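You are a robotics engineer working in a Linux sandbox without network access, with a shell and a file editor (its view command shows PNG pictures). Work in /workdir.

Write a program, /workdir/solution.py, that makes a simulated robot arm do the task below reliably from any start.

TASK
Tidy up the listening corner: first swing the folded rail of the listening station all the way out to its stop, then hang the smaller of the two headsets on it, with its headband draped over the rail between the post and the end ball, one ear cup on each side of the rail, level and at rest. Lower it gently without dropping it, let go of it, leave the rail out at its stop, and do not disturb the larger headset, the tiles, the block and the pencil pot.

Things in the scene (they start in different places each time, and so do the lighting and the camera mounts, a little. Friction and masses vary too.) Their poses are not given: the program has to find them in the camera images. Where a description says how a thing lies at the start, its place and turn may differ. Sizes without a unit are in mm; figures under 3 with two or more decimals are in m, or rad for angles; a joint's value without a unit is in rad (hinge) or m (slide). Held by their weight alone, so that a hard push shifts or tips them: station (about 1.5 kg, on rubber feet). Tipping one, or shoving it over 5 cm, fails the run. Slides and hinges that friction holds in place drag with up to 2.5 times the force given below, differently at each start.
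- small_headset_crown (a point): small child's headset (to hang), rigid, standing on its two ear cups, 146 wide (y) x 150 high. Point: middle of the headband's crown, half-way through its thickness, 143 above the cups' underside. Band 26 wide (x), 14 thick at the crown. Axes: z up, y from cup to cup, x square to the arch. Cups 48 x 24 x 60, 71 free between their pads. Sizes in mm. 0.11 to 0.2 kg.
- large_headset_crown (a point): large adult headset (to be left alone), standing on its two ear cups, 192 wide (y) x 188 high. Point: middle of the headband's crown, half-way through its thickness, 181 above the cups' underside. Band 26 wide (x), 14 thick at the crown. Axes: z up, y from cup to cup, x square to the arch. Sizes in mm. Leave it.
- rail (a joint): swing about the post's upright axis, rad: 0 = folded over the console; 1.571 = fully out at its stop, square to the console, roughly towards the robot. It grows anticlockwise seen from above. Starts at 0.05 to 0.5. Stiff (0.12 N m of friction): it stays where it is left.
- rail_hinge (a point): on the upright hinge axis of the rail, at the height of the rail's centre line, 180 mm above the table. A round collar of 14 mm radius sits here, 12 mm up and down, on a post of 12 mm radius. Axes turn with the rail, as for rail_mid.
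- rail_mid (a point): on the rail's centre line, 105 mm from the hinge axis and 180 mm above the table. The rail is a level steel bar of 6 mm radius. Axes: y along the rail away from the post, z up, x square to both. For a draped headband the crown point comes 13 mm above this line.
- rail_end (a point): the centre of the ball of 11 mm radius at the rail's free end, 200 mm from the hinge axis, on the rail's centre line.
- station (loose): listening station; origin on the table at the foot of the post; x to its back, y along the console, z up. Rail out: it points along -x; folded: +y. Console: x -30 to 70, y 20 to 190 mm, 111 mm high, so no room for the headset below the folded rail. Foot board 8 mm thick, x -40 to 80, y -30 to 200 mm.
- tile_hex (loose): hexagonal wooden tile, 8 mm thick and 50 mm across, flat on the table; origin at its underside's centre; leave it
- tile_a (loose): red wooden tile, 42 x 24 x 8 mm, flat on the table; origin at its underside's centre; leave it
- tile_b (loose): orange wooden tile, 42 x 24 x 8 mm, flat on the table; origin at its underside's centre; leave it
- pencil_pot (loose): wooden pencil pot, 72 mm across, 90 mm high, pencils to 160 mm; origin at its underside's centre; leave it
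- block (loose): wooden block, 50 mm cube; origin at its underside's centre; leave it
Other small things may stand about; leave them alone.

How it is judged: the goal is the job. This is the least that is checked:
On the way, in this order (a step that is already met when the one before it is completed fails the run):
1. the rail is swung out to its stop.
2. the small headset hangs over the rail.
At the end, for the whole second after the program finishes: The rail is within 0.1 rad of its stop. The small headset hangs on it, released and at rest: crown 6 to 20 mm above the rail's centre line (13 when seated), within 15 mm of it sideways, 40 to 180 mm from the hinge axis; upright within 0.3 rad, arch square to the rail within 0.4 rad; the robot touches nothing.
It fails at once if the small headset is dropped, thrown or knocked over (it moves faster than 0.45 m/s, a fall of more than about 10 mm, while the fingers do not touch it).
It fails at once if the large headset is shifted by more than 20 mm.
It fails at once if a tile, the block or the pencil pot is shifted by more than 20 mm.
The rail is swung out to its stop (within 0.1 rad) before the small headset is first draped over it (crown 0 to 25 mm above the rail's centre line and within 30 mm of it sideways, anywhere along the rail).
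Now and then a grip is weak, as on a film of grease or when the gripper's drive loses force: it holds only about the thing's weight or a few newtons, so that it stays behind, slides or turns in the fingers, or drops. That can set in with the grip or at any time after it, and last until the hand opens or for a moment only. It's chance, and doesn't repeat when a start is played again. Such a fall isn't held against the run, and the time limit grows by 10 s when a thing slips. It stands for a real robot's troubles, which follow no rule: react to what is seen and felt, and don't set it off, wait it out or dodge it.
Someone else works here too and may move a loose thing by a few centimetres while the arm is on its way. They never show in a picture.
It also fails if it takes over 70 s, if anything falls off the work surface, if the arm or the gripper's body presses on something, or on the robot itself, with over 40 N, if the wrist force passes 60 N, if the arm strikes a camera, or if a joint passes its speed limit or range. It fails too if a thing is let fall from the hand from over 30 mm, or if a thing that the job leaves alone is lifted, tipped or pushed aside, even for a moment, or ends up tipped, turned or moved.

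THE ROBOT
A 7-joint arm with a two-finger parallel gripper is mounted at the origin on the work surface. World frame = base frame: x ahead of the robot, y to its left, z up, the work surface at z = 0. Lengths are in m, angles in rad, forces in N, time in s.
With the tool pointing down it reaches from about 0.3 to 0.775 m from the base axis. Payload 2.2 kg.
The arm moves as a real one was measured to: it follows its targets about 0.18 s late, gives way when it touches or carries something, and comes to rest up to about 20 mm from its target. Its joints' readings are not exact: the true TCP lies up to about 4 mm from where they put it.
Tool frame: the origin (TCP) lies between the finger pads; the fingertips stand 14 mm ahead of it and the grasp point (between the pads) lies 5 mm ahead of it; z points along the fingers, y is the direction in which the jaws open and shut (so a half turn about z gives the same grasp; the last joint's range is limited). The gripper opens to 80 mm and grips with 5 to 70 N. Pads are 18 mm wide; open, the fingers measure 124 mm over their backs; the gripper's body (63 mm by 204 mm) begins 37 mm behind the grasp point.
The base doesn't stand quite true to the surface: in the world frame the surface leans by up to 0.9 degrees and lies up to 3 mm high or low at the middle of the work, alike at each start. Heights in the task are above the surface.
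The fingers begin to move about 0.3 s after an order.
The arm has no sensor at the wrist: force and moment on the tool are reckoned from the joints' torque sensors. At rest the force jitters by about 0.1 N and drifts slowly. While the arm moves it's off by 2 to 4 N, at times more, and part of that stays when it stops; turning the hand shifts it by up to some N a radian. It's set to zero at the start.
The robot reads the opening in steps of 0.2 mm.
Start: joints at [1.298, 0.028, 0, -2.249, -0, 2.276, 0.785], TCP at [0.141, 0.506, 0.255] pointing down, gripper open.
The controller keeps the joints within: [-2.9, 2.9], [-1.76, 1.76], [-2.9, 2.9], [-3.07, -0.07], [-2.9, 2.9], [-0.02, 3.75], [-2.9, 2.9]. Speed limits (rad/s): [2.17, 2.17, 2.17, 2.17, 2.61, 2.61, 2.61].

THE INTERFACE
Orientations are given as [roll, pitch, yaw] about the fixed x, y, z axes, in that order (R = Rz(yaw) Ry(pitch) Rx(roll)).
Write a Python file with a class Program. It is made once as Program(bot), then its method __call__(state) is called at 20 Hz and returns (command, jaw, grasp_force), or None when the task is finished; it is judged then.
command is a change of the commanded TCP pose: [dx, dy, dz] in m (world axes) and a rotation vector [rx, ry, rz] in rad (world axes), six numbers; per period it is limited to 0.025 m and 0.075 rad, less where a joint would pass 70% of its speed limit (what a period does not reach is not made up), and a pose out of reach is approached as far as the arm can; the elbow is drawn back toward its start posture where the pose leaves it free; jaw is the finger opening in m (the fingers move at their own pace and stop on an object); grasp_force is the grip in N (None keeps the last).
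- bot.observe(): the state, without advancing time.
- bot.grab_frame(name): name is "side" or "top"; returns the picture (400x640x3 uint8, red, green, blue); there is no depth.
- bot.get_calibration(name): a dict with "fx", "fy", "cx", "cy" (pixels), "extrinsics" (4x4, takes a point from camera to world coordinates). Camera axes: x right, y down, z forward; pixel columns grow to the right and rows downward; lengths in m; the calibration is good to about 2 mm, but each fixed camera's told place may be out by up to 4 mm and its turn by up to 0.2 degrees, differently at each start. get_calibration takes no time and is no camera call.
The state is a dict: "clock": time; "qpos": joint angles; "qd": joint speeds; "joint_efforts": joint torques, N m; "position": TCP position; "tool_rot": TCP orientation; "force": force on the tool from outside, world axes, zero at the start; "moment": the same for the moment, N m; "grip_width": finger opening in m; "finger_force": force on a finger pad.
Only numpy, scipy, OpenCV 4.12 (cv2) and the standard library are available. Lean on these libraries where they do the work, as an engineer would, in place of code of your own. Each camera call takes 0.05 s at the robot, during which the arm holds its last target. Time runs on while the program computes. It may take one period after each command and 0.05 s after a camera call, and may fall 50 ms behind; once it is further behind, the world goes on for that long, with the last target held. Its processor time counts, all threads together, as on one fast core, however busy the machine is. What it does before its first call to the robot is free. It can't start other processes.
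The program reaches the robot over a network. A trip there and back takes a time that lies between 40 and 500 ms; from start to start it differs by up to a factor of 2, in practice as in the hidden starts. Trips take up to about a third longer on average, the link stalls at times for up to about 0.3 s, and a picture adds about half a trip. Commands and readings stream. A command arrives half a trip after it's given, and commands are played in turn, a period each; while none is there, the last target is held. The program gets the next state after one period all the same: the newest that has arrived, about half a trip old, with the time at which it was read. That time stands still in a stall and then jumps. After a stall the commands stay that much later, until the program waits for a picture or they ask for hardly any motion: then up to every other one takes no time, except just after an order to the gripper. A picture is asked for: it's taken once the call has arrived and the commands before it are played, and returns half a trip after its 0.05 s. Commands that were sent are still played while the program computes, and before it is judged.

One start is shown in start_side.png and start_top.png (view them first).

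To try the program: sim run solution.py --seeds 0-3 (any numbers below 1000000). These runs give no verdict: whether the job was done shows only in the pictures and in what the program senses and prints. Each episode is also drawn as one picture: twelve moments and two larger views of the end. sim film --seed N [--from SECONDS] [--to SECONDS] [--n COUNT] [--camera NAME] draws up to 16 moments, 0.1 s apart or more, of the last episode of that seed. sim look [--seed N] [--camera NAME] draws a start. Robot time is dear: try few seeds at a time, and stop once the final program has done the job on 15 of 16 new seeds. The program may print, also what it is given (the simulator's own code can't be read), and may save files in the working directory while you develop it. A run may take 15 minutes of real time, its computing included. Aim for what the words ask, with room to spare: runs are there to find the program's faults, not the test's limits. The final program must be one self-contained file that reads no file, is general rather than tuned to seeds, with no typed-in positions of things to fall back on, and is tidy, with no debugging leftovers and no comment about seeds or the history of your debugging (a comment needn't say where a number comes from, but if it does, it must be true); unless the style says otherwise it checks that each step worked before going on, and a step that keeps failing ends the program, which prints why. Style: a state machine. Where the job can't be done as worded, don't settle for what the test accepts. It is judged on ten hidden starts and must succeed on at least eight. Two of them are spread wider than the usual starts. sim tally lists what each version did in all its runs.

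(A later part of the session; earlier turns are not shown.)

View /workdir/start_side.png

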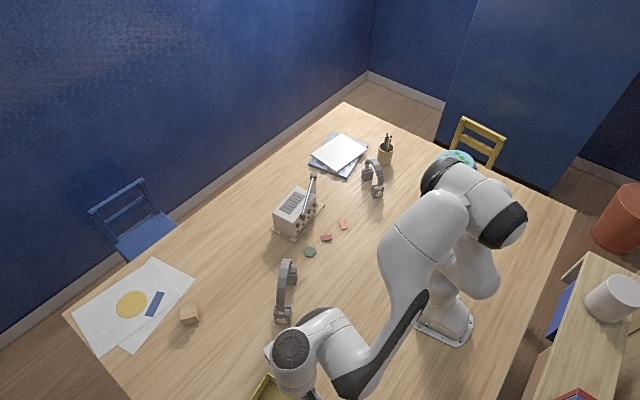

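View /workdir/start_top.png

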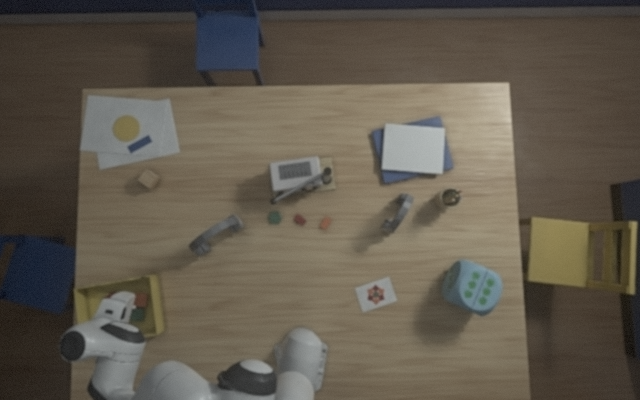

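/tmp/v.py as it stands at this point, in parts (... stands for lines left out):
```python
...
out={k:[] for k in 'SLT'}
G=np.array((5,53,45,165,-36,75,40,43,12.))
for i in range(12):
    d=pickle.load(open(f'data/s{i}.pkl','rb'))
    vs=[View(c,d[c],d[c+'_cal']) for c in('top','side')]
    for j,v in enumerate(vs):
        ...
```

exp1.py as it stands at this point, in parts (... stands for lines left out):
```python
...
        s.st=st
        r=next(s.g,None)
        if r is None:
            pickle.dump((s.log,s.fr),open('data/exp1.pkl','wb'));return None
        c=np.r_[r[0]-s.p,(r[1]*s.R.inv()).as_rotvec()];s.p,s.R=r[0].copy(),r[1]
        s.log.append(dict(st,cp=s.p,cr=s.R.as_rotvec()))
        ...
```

```bash
cd /workdir; cat > solution.py <<'E'
"""Swing the listening station's rail out to its stop and hang the small headset on it.

The station and the headsets are found by fitting rendered models to both cameras' pictures.
The rail is pushed round with the shut fingers, the headset is taken by its crown, and both
the crown's height and the seating on the rail are found by touch.  Program is the state machine.
"""
import itertools
from collections import Counter, deque
from dataclasses import dataclass, field

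import cv2
import numpy as np
from scipy.spatial import cKDTree
from scipy.spatial.transform import Rotation

cv2.setNumThreads(1)

PERIOD = 0.05
ORIGIN, UP = np.zeros(3), np.array([0.0, 0.0, 1.0])

# The things, in m and rad.
RAIL_HEIGHT, RAIL_LENGTH, RAIL_RADIUS, RAIL_STOP = 0.180, 0.200, 0.006, np.pi / 2
SMALL_CROWN, LARGE_CROWN = 0.143, 0.181
BAND_WIDTH, BAND_THICKNESS = 0.026, 0.014
SEATED = RAIL_RADIUS + BAND_THICKNESS / 2    # crown above the rail's centre line

# The robot.
FINGERTIP = 0.014                            # ahead of the TCP
FINGER_HALF_WIDTH = 0.009
JAW_OPEN = 0.07
GRIP_FORCE = 45.0
JOINT_SPEEDS = np.array([2.17] * 4 + [2.61] * 3)

# The job.
PUSH_RADIUS = 0.15                           # where the fingers push the rail, from the hinge
HANG_RADIUS = 0.105                          # where the headset is hung, from the hinge
ENTRY_RADIUS = RAIL_LENGTH + 0.055           # where the arch is lined up, off the end ball
GRIP_DEPTH = 0.012                           # below the band's top: the tips must not meet the rail
CARRY_LIFT = 0.028                           # cups above the table, to pass over the tiles
THREAD_GAP = 0.026                           # band above the rail while it is moved along it
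TRAVEL_HEIGHT = 0.25                         # TCP height at which the fingers clear everything
RAIL_TOLERANCE = 0.06
MAX_TRIES = 4


# ---------------------------------------------------------------------------- geometry

def turn(axis, angle):
    return Rotation.from_rotvec(np.asarray(axis, float) * angle).as_matrix()


def rot_z(angle):
    return turn(UP, angle)


def rotation_between(start, end):
    return Rotation.from_matrix(end @ start.T).as_rotvec()


def heading(vector):
    return np.arctan2(vector[1], vector[0])


def at_height(point, z):
    return np.array([point[0], point[1], z])


def tool_down(yaw):
    return rot_z(yaw) @ np.diag([1.0, -1.0, -1.0])


def lattice(x, y, z):
    return np.array(list(itertools.product(x, y, z)), float)


def box_faces(corners, shades):
    """Outward-wound faces of a box-like solid given in mm; a face of shade 0 is left out."""
    sides = [(0, 1, 3, 2), (4, 6, 7, 5), (0, 4, 5, 1), (2, 3, 7, 6), (0, 2, 6, 4), (1, 5, 7, 3)]
    faces = []
    for side, shade in zip(sides, shades):
        quad = corners[list(side)]
        outward = np.cross(quad[2] - quad[0], quad[3] - quad[1]) @ (quad.mean(0) - corners.mean(0))
        if shade:
            faces.append(((quad if outward > 0 else quad[::-1]) / 1000, shade))
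    return faces


@dataclass
class Shape:
    """Flat faces and rods (end, end, radius, shade); parts of one shade number look alike."""
    quads: np.ndarray
    shades: np.ndarray
    rods: list = field(default_factory=list)
    depth_sorted: bool = True

    @classmethod
    def of(cls, faces, **options):
        return cls(np.array([f[0] for f in faces]), np.array([f[1] for f in faces]), **options)

    def with_rods(self, rods):
        return Shape(self.quads, self.shades, rods, self.depth_sorted)

    def placed(self, pos, rot):
        rods = [(rot @ a + pos, rot @ b + pos, radius, shade) for a, b, radius, shade in self.rods]
        return Shape(self.quads @ rot.T + pos, self.shades, rods, self.depth_sorted)

    def corners(self):
        return np.vstack([self.quads.reshape(-1, 3)] + [rod[:2] for rod in self.rods])

    def cloud(self, n):
        """Points on the faces, n by n on each, and along the rods' axes."""
        u, v, _ = lattice(np.linspace(0, 1, n), np.linspace(0, 1, n), [0]).T
        blend = np.c_[(1 - u) * (1 - v), u * (1 - v), u * v, (1 - u) * v]
        lines = [np.linspace(a, b, 3 * n) for a, b, _, _ in self.rods]
        return np.vstack([(blend @ self.quads).reshape(-1, 3)] + lines)


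def headset_shape(crown, half_span, cup_half, cup_inner, cup_outer, cup_height, arch_foot):
    """A headset with its origin at the crown; sizes in mm."""
    faces = []
    for side in (-1, 1):
        cup = lattice((-cup_half, cup_half), (side * cup_inner, side * cup_outer), (0, cup_height))
        stem = lattice((-7, 7), (side * half_span - 3, side * half_span + 3), (cup_height, arch_foot))
        faces += box_faces(cup, (1, 1, 2, 2, 3, 3)) + box_faces(stem, (1, 1, 2, 2, 0, 0))
    rise = crown + 3 - arch_foot
    for k, ends in enumerate(itertools.pairwise(np.linspace(0, np.pi, 10))):
        piece = [(x, (half_span + d) * np.cos(a), arch_foot + (rise + d) * np.sin(a))
                 for x in (-13, 13) for a in ends for d in (-4 - 6 * np.sin(a) ** 4, 4)]
        faces += box_faces(np.array(piece), (4, 4, 0, 0, 4, 5 + k // 3))
    return Shape.of(faces).placed(-crown / 1000 * UP, np.eye(3))


# Sizes that the task does not give (arches, large cups, grille, knobs) are fitted to pictures.
SMALL = headset_shape(143, 65, 23, 35.5, 69.5, 60, 78)
LARGE = headset_shape(181, 84, 27, 50, 88.5, 76, 100)
CONSOLE = Shape.of(box_faces(lattice((-50, 50), (-85, 85), (-103, 0)), [1] * 6))
CONSOLE_TOP = np.array([0.020, 0.105, 0.111])
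STATION_BODY = Shape.of(
    box_faces(lattice((-40, 80), (-30, 200), (0, 8)), (1, 1, 1, 1, 0, 1))
    + box_faces(lattice((-11, 11), (-11, 11), (8, 168)), (2, 2, 2, 2, 0, 0))
    + box_faces(lattice((-30, 70), (20, 190), (8, 111)), (3, 3, 4, 4, 0, 5))
    + box_faces(lattice((5, 55), (52, 159), (111, 112)), (0, 0, 0, 0, 0, 6)), depth_sorted=False)
KNOBS = lattice([-0.035], 0.044 + 0.041 * np.arange(4), [0.074])
HAND = Shape.of(box_faces(lattice((-32, 32), (-102, 102), (-105, -32)), [1] * 6))


@dataclass
class Station:
    x: float
    y: float
    yaw: float
    swing: float

    @property
    def foot(self):
        return np.array([self.x, self.y, 0.0])

    def rail_point(self, radius, swing=None):
        angle = self.yaw + (self.swing if swing is None else swing)
        return self.foot + [-radius * np.sin(angle), radius * np.cos(angle), RAIL_HEIGHT]

    def rail_axes(self):
        """Axes of a headset that hangs on the rail: x towards the post, z up."""
        return rot_z(self.yaw + self.swing - RAIL_STOP)

    def shape(self):
        body = STATION_BODY.with_rods([(k, k, 0.009, 7) for k in KNOBS])
        body = body.placed(self.foot, rot_z(self.yaw))
        hinge, end = self.rail_point(0), self.rail_point(RAIL_LENGTH)
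        return body.with_rods(body.rods + [(hinge, end, RAIL_RADIUS, 8), (end, end, 0.011, 9),
                                           (hinge - 0.006 * UP, hinge + 0.006 * UP, 0.014, 9)])


@dataclass
class Headset:
    model: Shape
    crown: np.ndarray
    rot: np.ndarray

    def shape(self):
        return self.model.placed(self.crown, self.rot)

    def adjusted(self, change):
        """Shifted along, then turned about, its own axes."""
        return Headset(self.model, self.crown + self.rot @ change[:3], self.rot @ turn(change[3:], 1))


# ---------------------------------------------------------------------------- kinematics

def link_frames(q):
    """Frames of the seven joints and of the tool."""
    frames, frame = [], np.eye(4)
    lengths = (0, 0, 0, 0.0825, -0.0825, 0, 0.088, 0)
    offsets = (0.333, 0, 0.316, 0, 0.384, 0, 0, 0.2056)
    twists = np.array([0, -1, 1, 1, -1, 1, 1, 0]) * np.pi / 2
    for a, d, twist, angle in zip(lengths, offsets, twists, [*q, -np.pi / 4]):
        c, s, ct, st = np.cos(angle), np.sin(angle), np.cos(twist), np.sin(twist)
        frame = frame @ [[c, -s, 0, a], [s * ct, c * ct, -st, -d * st],
                         [s * st, c * st, ct, d * ct], [0, 0, 0, 1]]
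        frames.append(frame)
    return np.array(frames)


def joint_change(frames, twist):
    axes, places = frames[:7, :3, 2], frames[:7, :3, 3]
    jacobian = np.c_[np.cross(axes, frames[7, :3, 3] - places), axes].T
    return np.linalg.lstsq(jacobian, twist, rcond=None)[0]


def joints_for(pos, rot):
    """Joint angles for a tool pose, near the arm's preferred posture."""
    azimuth = heading(pos)
    wrist = (azimuth - heading(rot[:, 0]) + 1.25 * np.pi) % (2 * np.pi) - np.pi
    q = np.array([azimuth, 0, 0, -2.25, 0, 2.25, wrist])
    for _ in range(4):
        frames = link_frames(q)
        q += joint_change(frames, np.r_[pos - frames[7, :3, 3], rotation_between(frames[7, :3, :3], rot)])
    return q


def lowest_reach(point):
    """Lowest TCP height above a point at which the elbow keeps clear of its limit."""
    gap = np.hypot(point[0], point[1]) - 0.088
    return 0.128 + np.sqrt(0.245 ** 2 - gap ** 2) if gap < 0.245 else 0.0


def robot_shape(q, opening):
    """A slightly oversized outline of the robot."""
    frames = link_frames(q)

    def at(k, x=0.0, y=0.0, z=0.0):
        return (frames[k] @ [x, y, z, 1])[:3]

    rods = [(ORIGIN, at(0), 0.1), (at(1, z=-0.07), at(1, z=0.07), 0.075), (at(1), at(2, z=-0.06), 0.075),
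            (at(2, z=-0.06), at(3), 0.07), (at(3, z=-0.06), at(3, z=0.06), 0.07),
            (at(3), at(4, z=-0.27), 0.07), (at(4, z=-0.27), at(4, z=-0.21), 0.065),
            (at(4, y=0.04, z=-0.21), at(4, y=0.085, z=-0.1), 0.045),
            (at(4, y=0.085, z=-0.1), at(4, y=0.08), 0.05), (at(4, y=0.08), at(4), 0.058),
            (at(4), at(6), 0.055), (at(6, z=-0.04), at(6, z=0.075), 0.054)]
    for side in (-1, 1):
        rods.append((at(7, y=side * (opening / 2 + 0.012), z=-0.035),
                     at(7, y=side * (opening / 2 + 0.005), z=0.005), 0.013))
    return HAND.placed(at(7), frames[7, :3, :3]).with_rods([(*rod, 1) for rod in rods])


# ---------------------------------------------------------------------------- vision

FINE = 4             # models are drawn at this many times the pictures' resolution
COLOUR_NOISE = 0.08
WORK_AREA = lattice(np.linspace(0.3, 0.7, 20), np.linspace(-0.4, 0.4, 40), [0])


def crop(image, window):
    """The window's part of an image, zero where it leaves the picture."""
    shift = np.float32([[1, 0, -window[0]], [0, 1, -window[1]]])
    size = (window[2:] - window[:2]).tolist()
    return cv2.warpAffine(image, shift, size, flags=cv2.INTER_NEAREST)


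def disc(size):
    return cv2.getStructuringElement(cv2.MORPH_ELLIPSE, (size, size))


class View:
    """One picture: its geometry, its greyness (0 for wood, lit or not; 1 for grey) and its usable pixels."""

    def __init__(self, name, image, calibration, shift, robot):
        self.name = name
        self.focal = np.array([calibration["fx"], calibration["fy"]])
        self.centre = np.array([calibration["cx"], calibration["cy"]])
        extrinsics = np.array(calibration["extrinsics"])
        self.rot, self.origin = extrinsics[:3, :3], extrinsics[:3, 3] + shift
        self.whole = np.array([0, 0, image.shape[1], image.shape[0]])
        self.usable = np.ones(image.shape[:2], np.uint8)
        self.usable = self.usable_without([robot])

        rgb = image.astype(np.float32)
        # The side camera's brightness is sharper than its colour, and is softened to match.
        luma = cv2.GaussianBlur(cv2.cvtColor(rgb, cv2.COLOR_RGB2GRAY), (0, 0), 1.1 if name == "side" else 0.5) + 1
        red, green, blue = cv2.split(cv2.GaussianBlur(rgb, (0, 0), 0.5))
        warmth = (red - blue) / luma
        u, v = self.project(WORK_AREA).astype(int).T
        u, v = u[self.usable[v, u] > 0], v[self.usable[v, u] > 0]
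        self.grey = 1 - warmth / np.percentile(warmth[v, u], 65)
        self.usable[(np.maximum(green, blue) - red) / luma > 0.17] = 0
        luma /= np.median(luma[v, u])
        self.colour = np.dstack([0.5 * luma, luma * self.grey]).astype(np.float32)

    def usable_without(self, shapes):
        usable = self.usable.copy()
        for shape in shapes:
            usable[cv2.dilate(self.draw(shape, self.whole, 1), disc(3)) > 0] = 0
        return usable

    def ignoring(self, *shapes):
        view = copy.copy(self)
        view.usable = self.usable_without(shapes)
        return view

    def project(self, points):
        local = (points - self.origin) @ self.rot
        return local[..., :2] / local[..., 2:] * self.focal + self.centre

    def back_project(self, pixel, z):
        ray = self.rot @ np.r_[(pixel - self.centre) / self.focal, 1]
        return self.origin + ray * (z - self.origin[2]) / ray[2]

    def window(self, shape, margin):
        pixels = self.project(shape.corners())
        return np.r_[np.floor(pixels.min(0)) - margin, np.ceil(pixels.max(0)) + margin].astype(int)

    def draw(self, shape, window, scale=FINE):
        """The shape's shade numbers within a window of the picture."""
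        def fixed_point(points):
            return np.rint(((self.project(points) - window[:2] + 0.5) * scale - 0.5) * 16).astype(np.int32)

        canvas = np.zeros((window[2:] - window[:2])[::-1] * scale, np.uint8)
        quads = fixed_point(shape.quads)
        a, b = (quads[:, 2] - quads[:, 0]).astype(float), quads[:, 3] - quads[:, 1]
        facing = np.flatnonzero(a[:, 0] * b[:, 1] < a[:, 1] * b[:, 0])
        if shape.depth_sorted:
            facing = facing[np.argsort(-np.linalg.norm(shape.quads[facing].mean(1) - self.origin, axis=1))]
        for k in facing:
            cv2.fillConvexPoly(canvas, quads[k], int(shape.shades[k]), cv2.LINE_8, 4)
        for start, end, radius, shade in shape.rods:
            ends = np.array([start, end])
            width = 2 * radius * scale * self.focal[0] / ((ends - self.origin) @ self.rot[:, 2]).min()
            cv2.line(canvas, *fixed_point(ends).tolist(), shade, max(1, round(width) - 1), cv2.LINE_8, 4)
        return canvas

    def share_in_sight(self, shape, robot):
        window = self.window(shape, 2)
        return 1 - self.draw(robot, window, 1)[self.draw(shape, window, 1) > 0].mean()

    def grey_patches(self, broad, z):
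        """Middles, at height z, of the broad or the slender grey patches within the arm's reach."""
        grey = (self.grey > 0.55).astype(np.uint8)
        cores = cv2.morphologyEx(grey, cv2.MORPH_OPEN, disc(21))
        mask = cores if broad else grey & ~cv2.dilate(cores, disc(7))
        _, _, stats, middles = cv2.connectedComponentsWithStats(mask & self.usable)
        points = [self.back_project(m, z) for m in middles[1:][stats[1:, cv2.CC_STAT_AREA] > 90]]
        return [p for p in points if p[0] > 0.15 and 0.2 < np.hypot(p[0], p[1]) < 0.85]


def soften(fine):
    """A finely drawn image as the cameras would see it."""
    small = cv2.resize(fine, None, fx=1 / FINE, fy=1 / FINE, interpolation=cv2.INTER_AREA)
    return cv2.GaussianBlur(small, (0, 0), 1.1)


class Match:
    """The pixels on and round a shape in one view, and the colours of its shades that explain them best."""

    def __init__(self, view, shape):
        self.view, self.window = view, view.window(shape, 6)
        labels = view.draw(shape, self.window)
        count = max([shape.shades.max()] + [rod[3] for rod in shape.rods]) + 1
        cover = np.dstack([soften((labels == k).astype(np.float32)) for k in range(count)])
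        near = cv2.dilate((cover[..., 0] < 0.6).astype(np.uint8), np.ones((7, 7), np.uint8))
        self.used = (near & crop(view.usable, self.window)) > 0
        self.seen = (1 - cover[..., 0])[self.used].sum() / (1 - cover[..., 0]).sum()
        colour, cover = crop(view.colour, self.window)[self.used], cover[self.used]

        # Shades that few pixels show are drawn towards the mean of the others.
        tie = 0.7 * (np.eye(count)[1:] - np.r_[0, np.full(count - 1, 1 / (count - 1))])
        tie = tie.T @ tie + 1e-6 * np.eye(count)
        self.weight = np.ones(len(cover))
        for _ in range(3):
            weighted = cover.T * self.weight
            shades = np.linalg.solve(weighted @ cover + tie, weighted @ colour)
            self.error = colour - cover @ shades
            self.weight = 1 / (1 + ((self.error / COLOUR_NOISE) ** 2).sum(1))
        self.cost = -np.log(self.weight).sum()
        self.cost_of_nothing = np.log1p((((colour - shades[0]) / COLOUR_NOISE) ** 2).sum(1)).sum()
        self.palette = np.zeros((256, 1, 2), np.float32)
        self.palette[:count, 0] = shades

    def predict(self, shape):
        labels = self.view.draw(shape, self.window)
        return soften(cv2.LUT(cv2.merge([labels, labels]), self.palette))[self.used].ravel()


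def quality(views, shape):
    """The share of the contrast round the shape that it explains; 0 if too little of it is in sight."""
    matches = [Match(view, shape) for view in views]
    if max(m.seen for m in matches) < 0.3:
        return 0.0
    return 1 - sum(m.cost for m in matches) / (sum(m.cost_of_nothing for m in matches) + 1)


def fit(views, build, start, steps, spread):
    """Robust Gauss-Newton fit of build(x) to the views; x is expected within spread of start (0: fixed)."""
    x, free = np.array(start, float), np.flatnonzero(spread)
    steps = np.array(steps)[free]
    pull = (steps / np.array(spread)[free]) ** 2
    nudges = np.eye(len(x))[free] * steps[:, None]
    for _ in range(8):
        pairs = [(build(x + nudge), build(x - nudge)) for nudge in nudges]
        hessian, gradient = np.diag(pull), pull * (start - x)[free] / steps
        for match in (Match(view, build(x)) for view in views):
            if match.seen > 0.15:
                jacobian = np.array([(match.predict(a) - match.predict(b)) / 2 for a, b in pairs])
                weighted = jacobian * np.repeat(match.weight, 2) / 0.2 ** 2
                hessian += weighted @ jacobian.T
                gradient += weighted @ match.error.ravel()
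        change = np.clip(1.3 * np.linalg.solve(hessian, gradient), -3, 3)
        x += change @ nudges
        if np.abs(change).max() < 0.12:
            break
    return x


def search(views, shape, poses, radius):
    """Slide a grey shape level from each (pos, rot); the best outline as (score, pos, rot)."""
    ticks = np.arange(-radius, radius + 1e-6, 0.004)
    grid = lattice(ticks, ticks, [0])
    evidence = [((2 * np.clip(v.grey / 0.7, 0, 1) - 1) * v.usable).astype(np.float32) for v in views]
    found = []
    for pos, rot in poses:
        placed, score = shape.placed(pos, rot), 0
        for view, image in zip(views, evidence):
            shift = np.rint(view.project(pos + grid) - view.project(pos)).astype(int)
            window = view.window(placed, 5)
            inside = (view.draw(placed, window, 1) > 0).astype(np.float32)
            ring = cv2.dilate(inside, np.ones((7, 7), np.uint8)) - inside
            area = crop(image, window + np.r_[shift.min(0), shift.max(0)])
            response = cv2.matchTemplate(area, inside / inside.sum() - ring / ring.sum(), cv2.TM_CCORR)
            u, v = (shift - shift.min(0)).T
            score = score + response[v, u] / 2
        found.append((score.max(), pos + grid[score.argmax()], rot))
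    return max(found, key=lambda item: item[0])


def refine_station(views, station):
    return Station(*fit(views, lambda x: Station(*x).shape(), astuple(station),
                        (0.002, 0.002, 0.02, 0.02), (0.05, 0.05, 0.3, 0.3)))


def refine_headset(views, headset, spread):
    return headset.adjusted(fit(views, lambda x: headset.adjusted(x).shape(), np.zeros(6),
                                [0.002] * 3 + [0.03] * 3, spread))


ON_TABLE = (0.05, 0.05, 0, 0, 0, 0.5)
IN_HAND = (0.005, 0.012, 0.002, 0.1, 0, 0)
ON_RAIL = (0.03, 0.02, 0.002, 0.3, 0.05, 0.2)


def find_station(views, places, yaws, swings):
    """Look for the console's top near the places, then for the rail's angle."""
    _, top, rot = search(views, CONSOLE, [(p, rot_z(yaw)) for p in places for yaw in yaws], 0.06)
    x, y, _ = top - rot @ CONSOLE_TOP
    guesses = [Station(x, y, heading(rot[:, 0]), swing) for swing in swings]
    return refine_station(views, max(guesses, key=lambda guess: quality(views, guess.shape())))


def search_standing(views, model, place, radius):
    crown = at_height(place, -model.quads[..., 2].min())
    return search(views, model, [(crown, rot_z(k * np.pi / 14)) for k in range(14)], radius)


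class Trouble(Exception):
    """A step did not work; the machine goes on from the given state."""

    def __init__(self, reason, resume):
        super().__init__(reason)
        self.resume = resume


class Scene:
    """What the cameras have shown of the station and the headsets; heights are above the table."""

    MIN_QUALITY = 0.35

    def __init__(self, bot):
        self.bot = bot
        self.shifts = {"top": ORIGIN, "side": ORIGIN}
        self.views = []
        self.station = self.small = self.large = None

    def look(self):
        images = {name: self.bot.grab_frame(name) for name in self.shifts}
        state = self.bot.observe()
        robot = robot_shape(state["qpos"], state["grip_width"])
        self.views = [View(name, image, self.bot.get_calibration(name), self.shifts[name], robot)
                      for name, image in images.items()]

    def views_of_headset(self):
        return [view.ignoring(self.station.shape(), self.large.shape()) for view in self.views]

    def survey(self):
        """Find everything from scratch; False if something is missing."""
        self.shifts = dict.fromkeys(self.shifts, ORIGIN)
        self.look()
        top = self.views[0]
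        places = top.grey_patches(True, CONSOLE_TOP[2])
        if not places:
            return False
        self.station = find_station(self.views, places, np.linspace(-0.8, 0.8, 13), np.arange(0, 1.6, 0.06))
        views = [view.ignoring(self.station.shape()) for view in self.views]
        places = views[0].grey_patches(False, 0.09)
        if len(places) < 2 or quality(self.views, self.station.shape()) < self.MIN_QUALITY:
            return False
        found = [[search_standing(views, model, p, 0.048) for p in places] for model in (SMALL, LARGE)]
        pairs = [(a, b) for a, b in itertools.product(*found) if np.linalg.norm((a[1] - b[1])[:2]) > 0.1]
        if not pairs:
            return False
        small, large = max(pairs, key=lambda pair: pair[0][0] + pair[1][0])
        self.small, self.large = Headset(SMALL, *small[1:]), Headset(LARGE, *large[1:])

        # The cameras' calibrations disagree a little: each is shifted half-way to the other.
        alone = [np.array([refine_station([whole], self.station).foot,
                           refine_headset([view], self.small, ON_TABLE).crown])
                 for whole, view in zip(self.views, views)]
        gap = (alone[1] - alone[0]).mean(0)
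        self.shifts = {"top": gap / 2, "side": -gap / 2}
        for view in self.views + views:
            view.origin = view.origin + self.shifts[view.name]
        self.small = refine_headset(views, self.small, ON_TABLE)
        self.large = refine_headset(views, self.large, ON_TABLE)
        return min(quality(views, h.shape()) for h in (self.small, self.large)) > self.MIN_QUALITY

    def update_station(self):
        """Follow the station, which may have been moved; False if it can't be made out."""
        old = self.station
        station = refine_station(self.views, old)
        if quality(self.views, station.shape()) < 0.55:
            again = find_station(self.views, [old.foot + rot_z(old.yaw) @ CONSOLE_TOP],
                                 old.yaw + np.linspace(-0.3, 0.3, 7), old.swing + np.linspace(-0.3, 0.3, 11))
            station = max(station, again, key=lambda s: quality(self.views, s.shape()))
        if quality(self.views, station.shape()) < self.MIN_QUALITY:
            return False
        self.station = station
        return True

    def standing_again(self, headset, views):
        """A standing headset that may have been moved, or None if it can't be made out."""
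        _, crown, rot = search_standing(views, headset.model, headset.crown, 0.072)
        guess = max(headset, Headset(headset.model, crown, rot), key=lambda h: quality(views, h.shape()))
        found = refine_headset(views, guess, ON_TABLE)
        return found if quality(views, found.shape()) > self.MIN_QUALITY else None

    def viewpoint(self, goal, rot, shapes):
        """The TCP position nearest to goal from which the arm hides little of the shapes."""
        def cost(pos):
            robot = robot_shape(joints_for(pos, rot), 0.0)
            sight = min(max(view.share_in_sight(shape, robot) for view in self.views) for shape in shapes)
            return np.linalg.norm(pos - goal) + max(0.0, 0.75 - sight)

        offsets = [ORIGIN] + [rot_z(k * np.pi / 3) @ [d, 0, 0.3 * d] for d in (0.06, 0.13) for k in range(6)]
        return min((p for p in goal + offsets if lowest_reach(p) <= p[2] and np.hypot(*p[:2]) < 0.72),
                   key=cost, default=goal)


# ---------------------------------------------------------------------------- motion

class Arm:
    """Moves the tool.  Motions are generators that yield once a period."""

    DELAY = 7            # periods from a command to the reading of its effect
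    TRIM_GAIN = 0.08
    ACCELERATION = 0.6

    def __init__(self, state):
        self.read(state)
        self.pos, self.rot = self.tcp, self.tcp_rot            # where the tool should be
        self.sent_pos, self.sent_rot = self.pos, self.rot      # what the robot has been told
        self.trim = np.zeros(6)                                # makes up for sag and friction
        self.trimming = True
        self.wanted = deque([(self.pos, self.rot)] * (self.DELAY + 5), self.DELAY + 5)
        self.jaw = JAW_OPEN

    def read(self, state):
        self.state = state
        self.clock, self.width = state["clock"], state["grip_width"]
        self.tcp, self.force = np.array(state["position"]), np.array(state["force"])
        self.tcp_rot = Rotation.from_euler("xyz", state["tool_rot"]).as_matrix()

    def command(self):
        self.wanted.append((self.pos, self.rot))
        travel = self.pos - self.wanted[0][0]
        distance = np.linalg.norm(travel)
        if self.trimming and distance < 0.05 and np.linalg.norm(rotation_between(self.wanted[0][1], self.rot)) < 0.05:
            pos, rot = self.wanted[-self.DELAY]
            error = pos - self.tcp
            if distance > 0.002:     # the error along the way is only lag
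                error -= travel * (travel @ error) / distance ** 2
            error = np.r_[error, 0.5 * rotation_between(self.tcp_rot, rot)]
            self.trim += self.TRIM_GAIN * np.clip(error, -0.01, 0.01)
        pos, rot = self.pos + self.trim[:3], turn(self.trim[3:], 1) @ self.rot
        change = np.r_[pos - self.sent_pos, rotation_between(self.sent_rot, rot)]
        self.sent_pos, self.sent_rot = pos, rot
        return change, self.jaw, GRIP_FORCE

    def follow(self, pose_at, length, speed):
        """Follow pose_at(0..1), slowly enough that the controller never cuts a command short."""
        done = rate = 0.0
        while done < length:
            pos, rot = pose_at(done / length + 1e-3 / length)
            here, facing = pose_at(done / length)
            twist = np.r_[pos - here, rotation_between(facing, rot)] / 1e-3
            load = np.abs(joint_change(link_frames(self.state["qpos"]), twist) / JOINT_SPEEDS).max()
            rate = min(speed, rate + self.ACCELERATION * PERIOD, 0.45 / max(load, 1e-6),
                       np.sqrt(2 * self.ACCELERATION * (length - done)))
            done = min(length, done + rate * PERIOD)
            self.pos, self.rot = pose_at(done / length)
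            yield

    def move(self, goal, rot=None, speed=0.3):
        start, facing = self.pos, self.rot
        spin = rotation_between(facing, facing if rot is None else rot)
        length = max(np.linalg.norm(goal - start), np.linalg.norm(spin) * speed / 1.1)
        yield from self.follow(lambda s: (start + s * (goal - start), turn(spin, s) @ facing), length, speed)

    def travel(self, goal, rot=None):
        """Move to goal, rising first if the fingers are among the things."""
        if self.pos[2] < TRAVEL_HEIGHT - 0.03:
            yield from self.move(at_height(self.pos, TRAVEL_HEIGHT - 0.02), speed=0.2)
        yield from self.move(goal, rot)

    def wait(self, seconds):
        for _ in range(round(seconds / PERIOD)):
            yield

    def settle(self, tolerance, timeout=1.5):
        """Wait until the tool is near its goal and nearly still."""
        recent = deque(maxlen=4)
        for _ in self.wait(timeout):
            if not recent or self.clock > recent[-1][0]:
                recent.append((self.clock, self.tcp))
            still = len(recent) == 4 and np.linalg.norm(self.tcp - recent[0][1]) < max(0.001, tolerance / 4)
            if still and np.all(np.abs(self.tcp - self.pos) < tolerance):
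                return
            yield

    def set_jaw(self, opening):
        """Order the fingers, and wait until they are there or have stopped on something."""
        self.jaw, start = opening, self.width
        recent = deque(maxlen=4)
        for _ in self.wait(2.0):
            if not recent or self.clock > recent[-1][0]:
                recent.append((self.clock, self.width))
            stopped = abs(self.width - start) > 0.004 and abs(self.width - recent[0][1]) < 0.0005
            if abs(self.width - opening) < 0.003 or (stopped and len(recent) == 4):
                return
            yield

    def feel(self, direction, distance, speed, threshold):
        """Creep until the tool is both resisted and held up.  Returns its position then, or None.

        The force reading jumps when the joints start to move, so it is compared with its own recent past.
        """
        start, begin = self.pos, self.tcp
        samples = []
        for k in range(1, round(distance / speed / PERIOD) + self.DELAY):
            self.pos = start + direction * min(distance, k * speed * PERIOD)
            yield
            if samples and self.clock <= samples[-1][0]:
                continue
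            samples.append((self.clock, (self.tcp - begin) @ direction, -self.force @ direction))
            clock, gone, resistance = np.array(samples).T
            age = self.clock - clock
            earlier, lately = (age > 0.25) & (age < 1.0) & (gone > 0.001), np.argmax(age < 0.22)
            rise = resistance[-1] - np.median(resistance[earlier]) if earlier.any() else 0.0
            held_up = gone[-1] - gone[lately] < 0.45 * speed * age[lately]
            if (rise > threshold and held_up) or rise > 2.2 * threshold or resistance[-1] - resistance[0] > 9:
                # Ease off by what has been commanded since the touch.
                self.trim[:3] += direction * 0.001
                self.pos = self.pos + direction * ((self.tcp - self.pos) @ direction)
                return self.tcp
        return None


def carry_route(scene, held):
    """Poses (crown, rot) that take the held headset to where its arch is lined up with the rail.

    It stays low and goes round the end ball if there is room, and otherwise over the top.
    """
    station, axes = scene.station, scene.station.rail_axes()
    obstacles = cKDTree(np.vstack([station.shape().cloud(10), scene.large.shape().cloud(4)]))
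    outline = SMALL.cloud(2)
    final = axes if held.rot[:, 0] @ held.final_x > 0 else axes
    return None
E
python3 - <<'E'
s=open('/workdir/solution.py').read()
s=s[:s.index('def carry_route')]
s=s.replace('import itertools\n','import copy\nimport itertools\n').replace('import dataclass, field','import astuple, dataclass, field')
s+='''def carry_route(scene, crown, yaw, final_yaw):
    """Poses (crown, yaw) that take a lifted headset to where its arch is lined up with the rail.

    The route stays low and goes round the end ball if there is room, and otherwise over the top.
    """
    station = scene.station
    axes, ball = station.rail_axes(), station.rail_point(RAIL_LENGTH)
    obstacles = cKDTree(np.vstack([station.shape().cloud(10), scene.large.shape().cloud(4)]))
    outline = np.vstack([SMALL.cloud(2), lattice((-0.1, -0.05, 0.05, 0.1), (-0.03, 0.03), [0.04])])

    def clearance(route):
        points = [outline @ rot_z(a + s * (b - a)).T + p + s * (q - p)
                  for (p, a), (q, b) in itertools.pairwise(route) for s in np.linspace(0.1, 1, 10)]
        return obstacles.query(np.vstack(points), distance_upper_bound=0.03)[0].min()

    def reachable(point, z):
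        return at_height(point, max(z, lowest_reach(point)))

    start = (crown, yaw)
    needed = min(0.022, clearance([start, start]) - 0.003)
    threaded = RAIL_HEIGHT + SEATED + THREAD_GAP
    entry = reachable(station.rail_point(ENTRY_RADIUS), threaded)
    hang = station.rail_point(HANG_RADIUS)
    if entry[2] < 0.3:
        side = axes[:, 1] * np.sign((crown - ball) @ axes[:, 1])
        gate = reachable(entry + 0.11 * side, crown[2])
        onward = (gate - crown) * min(1.0, 0.05 / np.linalg.norm(gate - crown))
        for clear_off in (onward, -0.07 * axes[:, 0], 0.07 * side, -0.14 * axes[:, 0]):
            route = [start, (reachable(crown + clear_off, crown[2]), yaw), (gate, final_yaw), (entry, final_yaw)]
            if clearance(route + [(at_height(hang, entry[2]), final_yaw)]) > needed:
                return route[1:]
    high = RAIL_HEIGHT + SMALL_CROWN + 0.035
    aside = axes[:, 1] * np.sign((crown - ball) @ axes[:, 1])
    routes = [[start, (crown + d * aside, yaw), (at_height(crown + d * aside, high), yaw),
               (at_height(hang, high), final_yaw)] for d in (0.0, 0.04, 0.08)]
    return next((route for route in routes if clearance(route) > needed), routes[-1])[1:]


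def grasp_orientation(headset, station):
    """Tool orientation with the jaws across the band, leaning if the hand's body would meet the rail."""
    final_yaw = station.yaw + np.pi / 2
    yaws = heading(headset.rot[:, 1]) + np.pi * np.arange(-2, 3)
    yaws = yaws[np.abs(yaws - heading(headset.crown) - np.pi / 4) < 2.4]
    upright = tool_down(min(yaws, key=lambda yaw: abs(yaw - final_yaw)))
    tcp = headset.crown + (BAND_THICKNESS / 2 - GRIP_DEPTH + FINGERTIP) * UP
    rail_top = np.linspace(station.rail_point(0), station.rail_point(RAIL_LENGTH + 0.011), 30) + 0.012 * UP

    def room(rot):
        x, y, z = ((rail_top - tcp) @ rot).T
        return np.min((z + 0.032)[(np.abs(x) < 0.052) & (np.abs(y) < 0.122)], initial=1.0)

    leans = [upright @ turn([1, 0, 0], lean) for lean in (0, 0.1, -0.1, 0.18, -0.18, 0.26, -0.26)]
    return next((rot for rot in leans if room(rot) > 0.003), max(leans, key=room))


# ---------------------------------------------------------------------------- state machine

class Program:
    """Each state is a generator that yields once a period and returns the next state (None: done)."""

    def __init__(self, bot):
        self.scene = Scene(bot)
        self.arm = None
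        self.machine = self.run()
        self.table_z = 0.0       # the table's height as the arm reads it, from touching the crown
        self.grip = None         # the crown's place in the tool frame while the headset is held

    def __call__(self, state):
        self.arm = self.arm or Arm(state)
        self.arm.read(state)
        return self.arm.command() if next(self.machine, "finished") is None else None

    def run(self):
        state, failures = self.survey, Counter()
        while state:
            self.enter(state)
            try:
                state = yield from self.watched(state())
            except Trouble as trouble:
                failures[state.__name__] += 1
                print(f"{self.arm.clock:.1f} s, {state.__name__}: {trouble}")
                if failures[state.__name__] >= MAX_TRIES:
                    print(f"Giving up: {state.__name__} failed {MAX_TRIES} times.")
                    return
                state = trouble.resume
        print(f"{self.arm.clock:.1f} s: the headset hangs on the rail.")

    def enter(self, state):
        pass

    def watched(self, steps):
        """Run a state, and break it off if the headset leaves the fingers or the hand runs into something."""
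        past = deque([self.arm.force], 20)
        while True:
            try:
                next(steps)
            except StopIteration as end:
                return end.value
            yield
            past.append(self.arm.force)
            if self.grip is not None and self.arm.width < BAND_WIDTH - 0.008:
                self.grip = None
                raise Trouble("the headset slipped out of the fingers", self.recover)
            if np.linalg.norm(past[-1] - past[0]) > 22:
                raise Trouble("the hand ran into something", self.back_off)

    def look_from(self, goal, rot, *shapes):
        yield from self.arm.travel(self.scene.viewpoint(goal, rot, shapes), rot)
        yield from self.arm.settle(0.015)
        self.scene.look()

    def hanging_orientation(self):
        return tool_down(self.scene.station.yaw + np.pi / 2)

    def survey(self):
        yield
        if not self.scene.survey():
            raise Trouble("the station and both headsets were not all found", self.survey)
        return self.approach_rail

    def approach_rail(self):
        """Put the shut fingers down just behind the rail."""
        arm, scene = self.arm, self.scene

        def behind_rail():
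            return scene.station.rail_point(PUSH_RADIUS, scene.station.swing - 0.038 / PUSH_RADIUS)

        arm.jaw = 0.0
        yield from self.look_from(at_height(behind_rail(), TRAVEL_HEIGHT - 0.02), self.hanging_orientation(),
                                  scene.station.shape())
        if not scene.update_station():
            raise Trouble("the station was lost from sight", self.back_off)
        yield from arm.move(at_height(behind_rail(), TRAVEL_HEIGHT - 0.025))
        yield from arm.move(behind_rail() + (FINGERTIP - 0.010) * UP, speed=0.08)
        yield from arm.settle(0.005)
        return self.swing_rail

    def swing_rail(self):
        """Push the rail round, and feel for the stop."""
        arm, station = self.arm, self.scene.station
        start = heading(arm.pos - station.foot) - station.yaw - np.pi / 2
        start = (start + np.pi) % (2 * np.pi) - np.pi
        near_stop = max(start, RAIL_STOP - (RAIL_RADIUS + FINGER_HALF_WIDTH + 0.018) / PUSH_RADIUS)
        height, rot = arm.pos[2], arm.rot

        def arc(s):
            return at_height(station.rail_point(PUSH_RADIUS, start + s * (near_stop - start)), height), rot

        yield from arm.follow(arc, PUSH_RADIUS * (near_stop - start), 0.085)
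        onward = -rot_z(station.yaw)[:, 1]
        yield from arm.wait(0.2)
        yield from arm.feel(onward, 0.034, 0.016, 2.2)
        yield from arm.move(arm.pos - 0.015 * onward, speed=0.08)
        station.swing = RAIL_STOP
        return self.inspect

    def inspect(self):
        """From beside the small headset, check the rail and see where the headsets stand now."""
        arm, scene = self.arm, self.scene
        arm.jaw = 0.0
        yield from self.look_from(at_height(scene.small.crown, TRAVEL_HEIGHT - 0.025),
                                  grasp_orientation(scene.small, scene.station),
                                  scene.small.shape(), scene.station.shape())
        if not scene.update_station():
            raise Trouble("the station was lost from sight", self.back_off)
        if scene.station.swing < RAIL_STOP - RAIL_TOLERANCE:
            raise Trouble(f"the rail is only at {scene.station.swing:.2f} rad", self.approach_rail)
        small = scene.standing_again(scene.small, scene.views_of_headset())
        if small is None:
            raise Trouble("the small headset is not standing where it was", self.recover)
        scene.small = small
        views = [view.ignoring(scene.station.shape(), small.shape()) for view in scene.views]
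        scene.large = scene.standing_again(scene.large, views) or scene.large
        return self.touch_crown

    def touch_crown(self):
        """Find the crown's height with the shut fingers."""
        arm, scene = self.arm, self.scene
        touching = scene.small.crown + (BAND_THICKNESS / 2 + FINGERTIP) * UP
        yield from arm.move(at_height(touching, TRAVEL_HEIGHT - 0.025), grasp_orientation(scene.small, scene.station))
        yield from arm.move(touching + 0.016 * UP, speed=0.12)
        yield from arm.settle(0.005)
        scene.look()
        now = scene.standing_again(scene.small, scene.views_of_headset())
        if now and np.linalg.norm(now.crown - scene.small.crown) > 0.012:
            scene.small = now
            raise Trouble("the small headset has been moved", self.inspect)
        contact = yield from arm.feel(-UP, 0.028, 0.014, 2.2)
        if contact is None:
            raise Trouble("the crown was not felt", self.inspect)
        self.table_z = contact[2] - touching[2]
        yield from arm.move(arm.pos + 0.008 * UP, speed=0.05)
        return self.grasp

    def grasp(self):
        arm, small = self.arm, self.scene.small
        crown = small.crown + self.table_z * UP
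        yield from arm.wait(0.1)
        yield from arm.set_jaw(JAW_OPEN)
        yield from arm.move(crown - arm.rot[:, 2] * (BAND_THICKNESS / 2 - GRIP_DEPTH + FINGERTIP), speed=0.04)
        yield from arm.settle(np.array([0.003, 0.003, 0.001]), 2.0)
        arm.trimming = False
        yield from arm.set_jaw(0.0)
        arm.trimming = True
        if abs(arm.width - BAND_WIDTH) > 0.005:
            yield from arm.set_jaw(JAW_OPEN)
            raise Trouble("the fingers did not close on the band", self.recover)
        self.grip = (crown - arm.tcp) @ arm.tcp_rot * [1, 0, 1]
        return self.carry

    def move_crown(self, crown, rot, speed):
        yield from self.arm.move(crown + self.table_z * UP - rot @ self.grip, rot, speed)

    def held_crown(self):
        return self.arm.tcp + self.arm.tcp_rot @ self.grip - self.table_z * UP

    def carry(self):
        arm, scene = self.arm, self.scene
        lifted = self.held_crown() + CARRY_LIFT * UP
        final_yaw = heading(self.hanging_orientation()[:, 0])
        yaw = final_yaw + rotation_between(self.hanging_orientation(), arm.rot)[2]
        route = carry_route(scene, lifted, yaw - np.pi / 2, final_yaw - np.pi / 2)
        yield from self.move_crown(lifted, arm.rot, 0.06)
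        yield from arm.wait(0.2)
        for crown, yaw in route:
            yield from self.move_crown(crown, tool_down(yaw + np.pi / 2), 0.2)
        return self.line_up

    def line_up(self):
        """See the held headset and the rail in the same pictures, and bring the crown over the rail."""
        arm, scene = self.arm, self.scene
        yield from arm.settle(0.01)
        scene.look()
        if not scene.update_station():
            print("The station is hidden; going by where it was last seen.")
        expected = Headset(SMALL, self.held_crown(), arm.tcp_rot @ tool_down(np.pi / 2))
        views = scene.views_of_headset()
        held = refine_headset(views, expected, IN_HAND)
        if quality(views, held.shape()) < scene.MIN_QUALITY:
            held = expected
        self.grip = self.grip + (held.crown - expected.crown) @ arm.tcp_rot
        axes = scene.station.rail_axes()
        rot = axes @ held.rot.T @ arm.tcp_rot
        hang = scene.station.rail_point(HANG_RADIUS)
        yield from self.move_crown(hang - axes[:, 0] * ((hang - held.crown) @ axes[:, 0])
                                   + (held.crown[2] - hang[2]) * UP, rot, 0.1)
        yield from self.move_crown(at_height(hang, held.crown[2]), rot, 0.12)
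        yield from self.move_crown(hang + (SEATED + 0.017) * UP, rot, 0.1)
        yield from arm.settle(0.003)
        return self.lower

    def lower(self):
        contact = yield from self.arm.feel(-UP, 0.028, 0.01, 2.0)
        if contact is None:
            yield from self.arm.move(self.arm.pos + 0.04 * UP, speed=0.08)
            raise Trouble("the rail was not felt under the band", self.line_up)
        return self.release

    def release(self):
        arm = self.arm
        arm.trimming = False
        yield from arm.wait(0.3)
        self.scene.small = Headset(SMALL, self.held_crown(), self.scene.station.rail_axes())
        self.grip = None
        yield from arm.set_jaw(0.056)
        arm.trimming = True
        yield from arm.move(arm.pos + 0.05 * UP, speed=0.1)
        return self.verify

    def verify(self):
        arm, scene = self.arm, self.scene
        yield from self.look_from(arm.pos + 0.03 * UP, arm.rot, scene.small.shape(), scene.station.shape())
        scene.update_station()
        for _ in range(4):
            views = scene.views_of_headset()
            h = refine_headset(views, scene.small, ON_RAIL)
            axes = scene.station.rail_axes()
            print(arm.clock, (h.crown - scene.station.rail_point(0)) @ axes, rotation_between(axes, h.rot), quality(views, h.shape()), scene.station)
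            yield
            scene.look()
        return None

    def back_off(self):
        yield from self.arm.move(self.arm.tcp + 0.08 * UP, speed=0.1)
        return None

    def recover(self):
        yield from self.arm.wait(1.0)
        yield from self.arm.move(self.arm.pos + 0.15 * UP, speed=0.1)
        self.scene.look()
        return None
'''
s=s.replace("max(0.001, tolerance / 4)","max(0.001, np.min(tolerance) / 4)")
open('/workdir/solution.py','w').write(s)
E
cat > off.py <<'E'
import pickle,time,sys,numpy as np,cv2
import solution as S
np.set_printoptions(precision=3,suppress=True,linewidth=160)
class Bot:
    def __init__(s,d):s.d=d
    def grab_frame(s,n):return s.d[n]
    def get_calibration(s,n):return s.d[n+'_cal']
    def observe(s):return s.d['state']
if __name__=='__main__':
  for i in range(12):
    d=pickle.load(open(f'data/s{i}.pkl','rb'));sc=S.Scene(Bot(d));t=time.time();ok=sc.survey();t=time.time()-t
    print(i,ok,round(t,2),np.array(S.astuple(sc.station)),sc.small.crown,sc.large.crown,sc.shifts['top']*1e3,np.array([S.quality(sc.views,o.shape()) for o in(sc.station,sc.small,sc.large)]))
    sc.station.swing=np.pi/2;t=time.time()
    r=S.grasp_orientation(sc.small,sc.station);y=S.heading(r[:,0])%(2*np.pi);y-=2*np.pi*(y>4.5)
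    ro=S.carry_route(sc,sc.small.crown+.028*S.UP,y-np.pi/2,sc.station.yaw)
    print('    lean',r[:,2],[np.r_[p,a] for p,a in ro],round(time.time()-t,2))
  L,fr=pickle.load(open('data/exp1.pkl','rb'));o=[]
  for f in fr[1:]:
    sc=S.Scene(Bot(f));sc.look();r=[]
    for v in sc.views:
        im=f[v.name][...,::-1].copy();c,_=cv2.findContours(1-v.usable,cv2.RETR_LIST,cv2.CHAIN_APPROX_NONE);cv2.drawContours(im,c,-1,(0,255,0));r.append(cv2.resize(im[80:,120:540],None,fx=1.6,fy=1.6))
    o.append(np.hstack(r))
  cv2.imwrite('/tmp/a.png',np.vstack(o))
E
OMP_NUM_THREADS=1 python3 off.py
```

View /tmp/a.png

```text
0 True 0.58 [ 0.649 -0.103 -0.304  0.423] [0.399 0.302 0.143] [ 0.457 -0.283  0.181] [-0.625  0.551  0.   ] [0.722 0.711 0.531]
    lean [ 0.  0. -1.] [array([ 0.407,  0.253,  0.171, -1.004]), array([ 0.439,  0.078,  0.171, -0.304]), array([ 0.406, -0.027,  0.219, -0.304])] 0.0
1 True 0.55 [0.698 0.009 0.116 0.203] [ 0.464 -0.242  0.143] [0.427 0.275 0.181] [ 1.373 -2.692  0.   ] [0.75  0.594 0.698]
    lean [ 0.  0. -1.] [array([ 0.461, -0.192,  0.171, -1.347]), array([ 0.457, -0.13 ,  0.171,  0.116]), array([ 0.445, -0.021,  0.219,  0.116])] 0.0
2 True 0.53 [ 0.607 -0.014 -0.271  0.324] [ 0.516 -0.251  0.143] [0.431 0.224 0.181] [ 2.127 -0.94   0.   ] [0.741 0.557 0.684]
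    lean [ 0.  0. -1.] [array([ 0.482, -0.214,  0.171, -1.118]), array([ 0.332, -0.052,  0.171, -0.271]), array([ 0.361,  0.054,  0.219, -0.271])] 0.0
3 True 0.58 [ 0.67  -0.087 -0.055  0.093] [0.487 0.314 0.143] [ 0.406 -0.27   0.181] [1.806 1.175 0.   ] [0.754 0.693 0.534]
    lean [ 0.  0. -1.] [array([0.475, 0.265, 0.171, 1.308]), array([ 0.422,  0.037,  0.171, -0.055]), array([ 0.416, -0.073,  0.219, -0.055])] 0.01
4 True 0.55 [ 0.634 -0.073 -0.271  0.321] [0.447 0.361 0.143] [ 0.447 -0.262  0.181] [-0.013 -0.029  0.   ] [0.739 0.69  0.514]
    lean [ 0.  0. -1.] [array([ 0.442,  0.311,  0.171, -1.602]), array([ 0.417,  0.101,  0.171, -0.271]), array([ 0.388, -0.005,  0.219, -0.271])] 0.0
5 True 0.56 [ 0.575 -0.054 -0.177  0.063] [0.451 0.261 0.143] [ 0.454 -0.275  0.181] [ 2.283 -0.289  0.   ] [0.739 0.702 0.6  ]
    lean [ 0.  0. -1.] [array([ 0.423,  0.219,  0.171, -1.681]), array([ 0.343,  0.099,  0.171, -0.177]), array([ 0.324, -0.009,  0.219, -0.177])] 0.0
6 True 0.55 [ 0.608 -0.177 -0.134  0.498] [ 0.478 -0.229  0.143] [0.415 0.329 0.181] [ 1.308 -0.061  0.   ] [0.689 0.557 0.657]
    lean [ 0.  0. -1.] [array([ 0.428, -0.238,  0.171, -0.29 ]), array([ 0.34 , -0.252,  0.171, -0.134]), array([ 0.355, -0.143,  0.219, -0.134])] 0.0
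7 True 0.52 [ 0.529  0.008 -0.2    0.201] [ 0.493 -0.261  0.143] [0.4   0.286 0.181] [1.697 1.059 0.   ] [0.727 0.626 0.662]
    lean [ 0.  0. -1.] [array([ 0.458, -0.23 ,  0.171, -1.228]), array([ 0.257, -0.049,  0.3  , -0.2  ]), array([ 0.279,  0.059,  0.273, -0.2  ])] 0.0
8 True 0.54 [0.578 0.004 0.049 0.442] [0.456 0.387 0.143] [ 0.373 -0.282  0.181] [ 0.682 -1.996  0.   ] [0.768 0.745 0.493]
    lean [ 0.  0. -1.] [array([0.434, 0.342, 0.171, 0.552]), array([0.318, 0.102, 0.171, 0.049]), array([ 0.323, -0.008,  0.219,  0.049])] 0.0
9 True 0.53 [0.543 0.045 0.05  0.379] [ 0.376 -0.246  0.143] [0.42  0.28  0.181] [-3.085  3.162  0.   ] [0.715 0.673 0.666]
    lean [ 0.  0. -1.] [array([ 0.356, -0.205,  0.171, -1.736]), array([ 0.293, -0.077,  0.245,  0.05 ]), array([0.288, 0.032, 0.267, 0.05 ])] 0.0
10 True 0.57 [ 0.636 -0.081 -0.242  0.288] [0.454 0.254 0.143] [ 0.432 -0.24   0.181] [3.328 0.391 0.   ] [0.728 0.736 0.561]
    lean [ 0.  0. -1.] [array([0.442, 0.205, 0.171, 0.728]), array([ 0.415,  0.087,  0.171, -0.242]), array([ 0.389, -0.02 ,  0.219, -0.242])] 0.0
11 True 0.55 [ 0.553 -0.155 -0.306  0.137] [0.428 0.351 0.143] [ 0.384 -0.313  0.181] [ 6.045 -0.086  0.   ] [0.697 0.738 0.54 ]
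    lean [ 0.  0. -1.] [array([ 0.415,  0.302,  0.171, -1.385]), array([ 0.343,  0.026,  0.171, -0.306]), array([ 0.31 , -0.079,  0.219, -0.306])] 0.0
```

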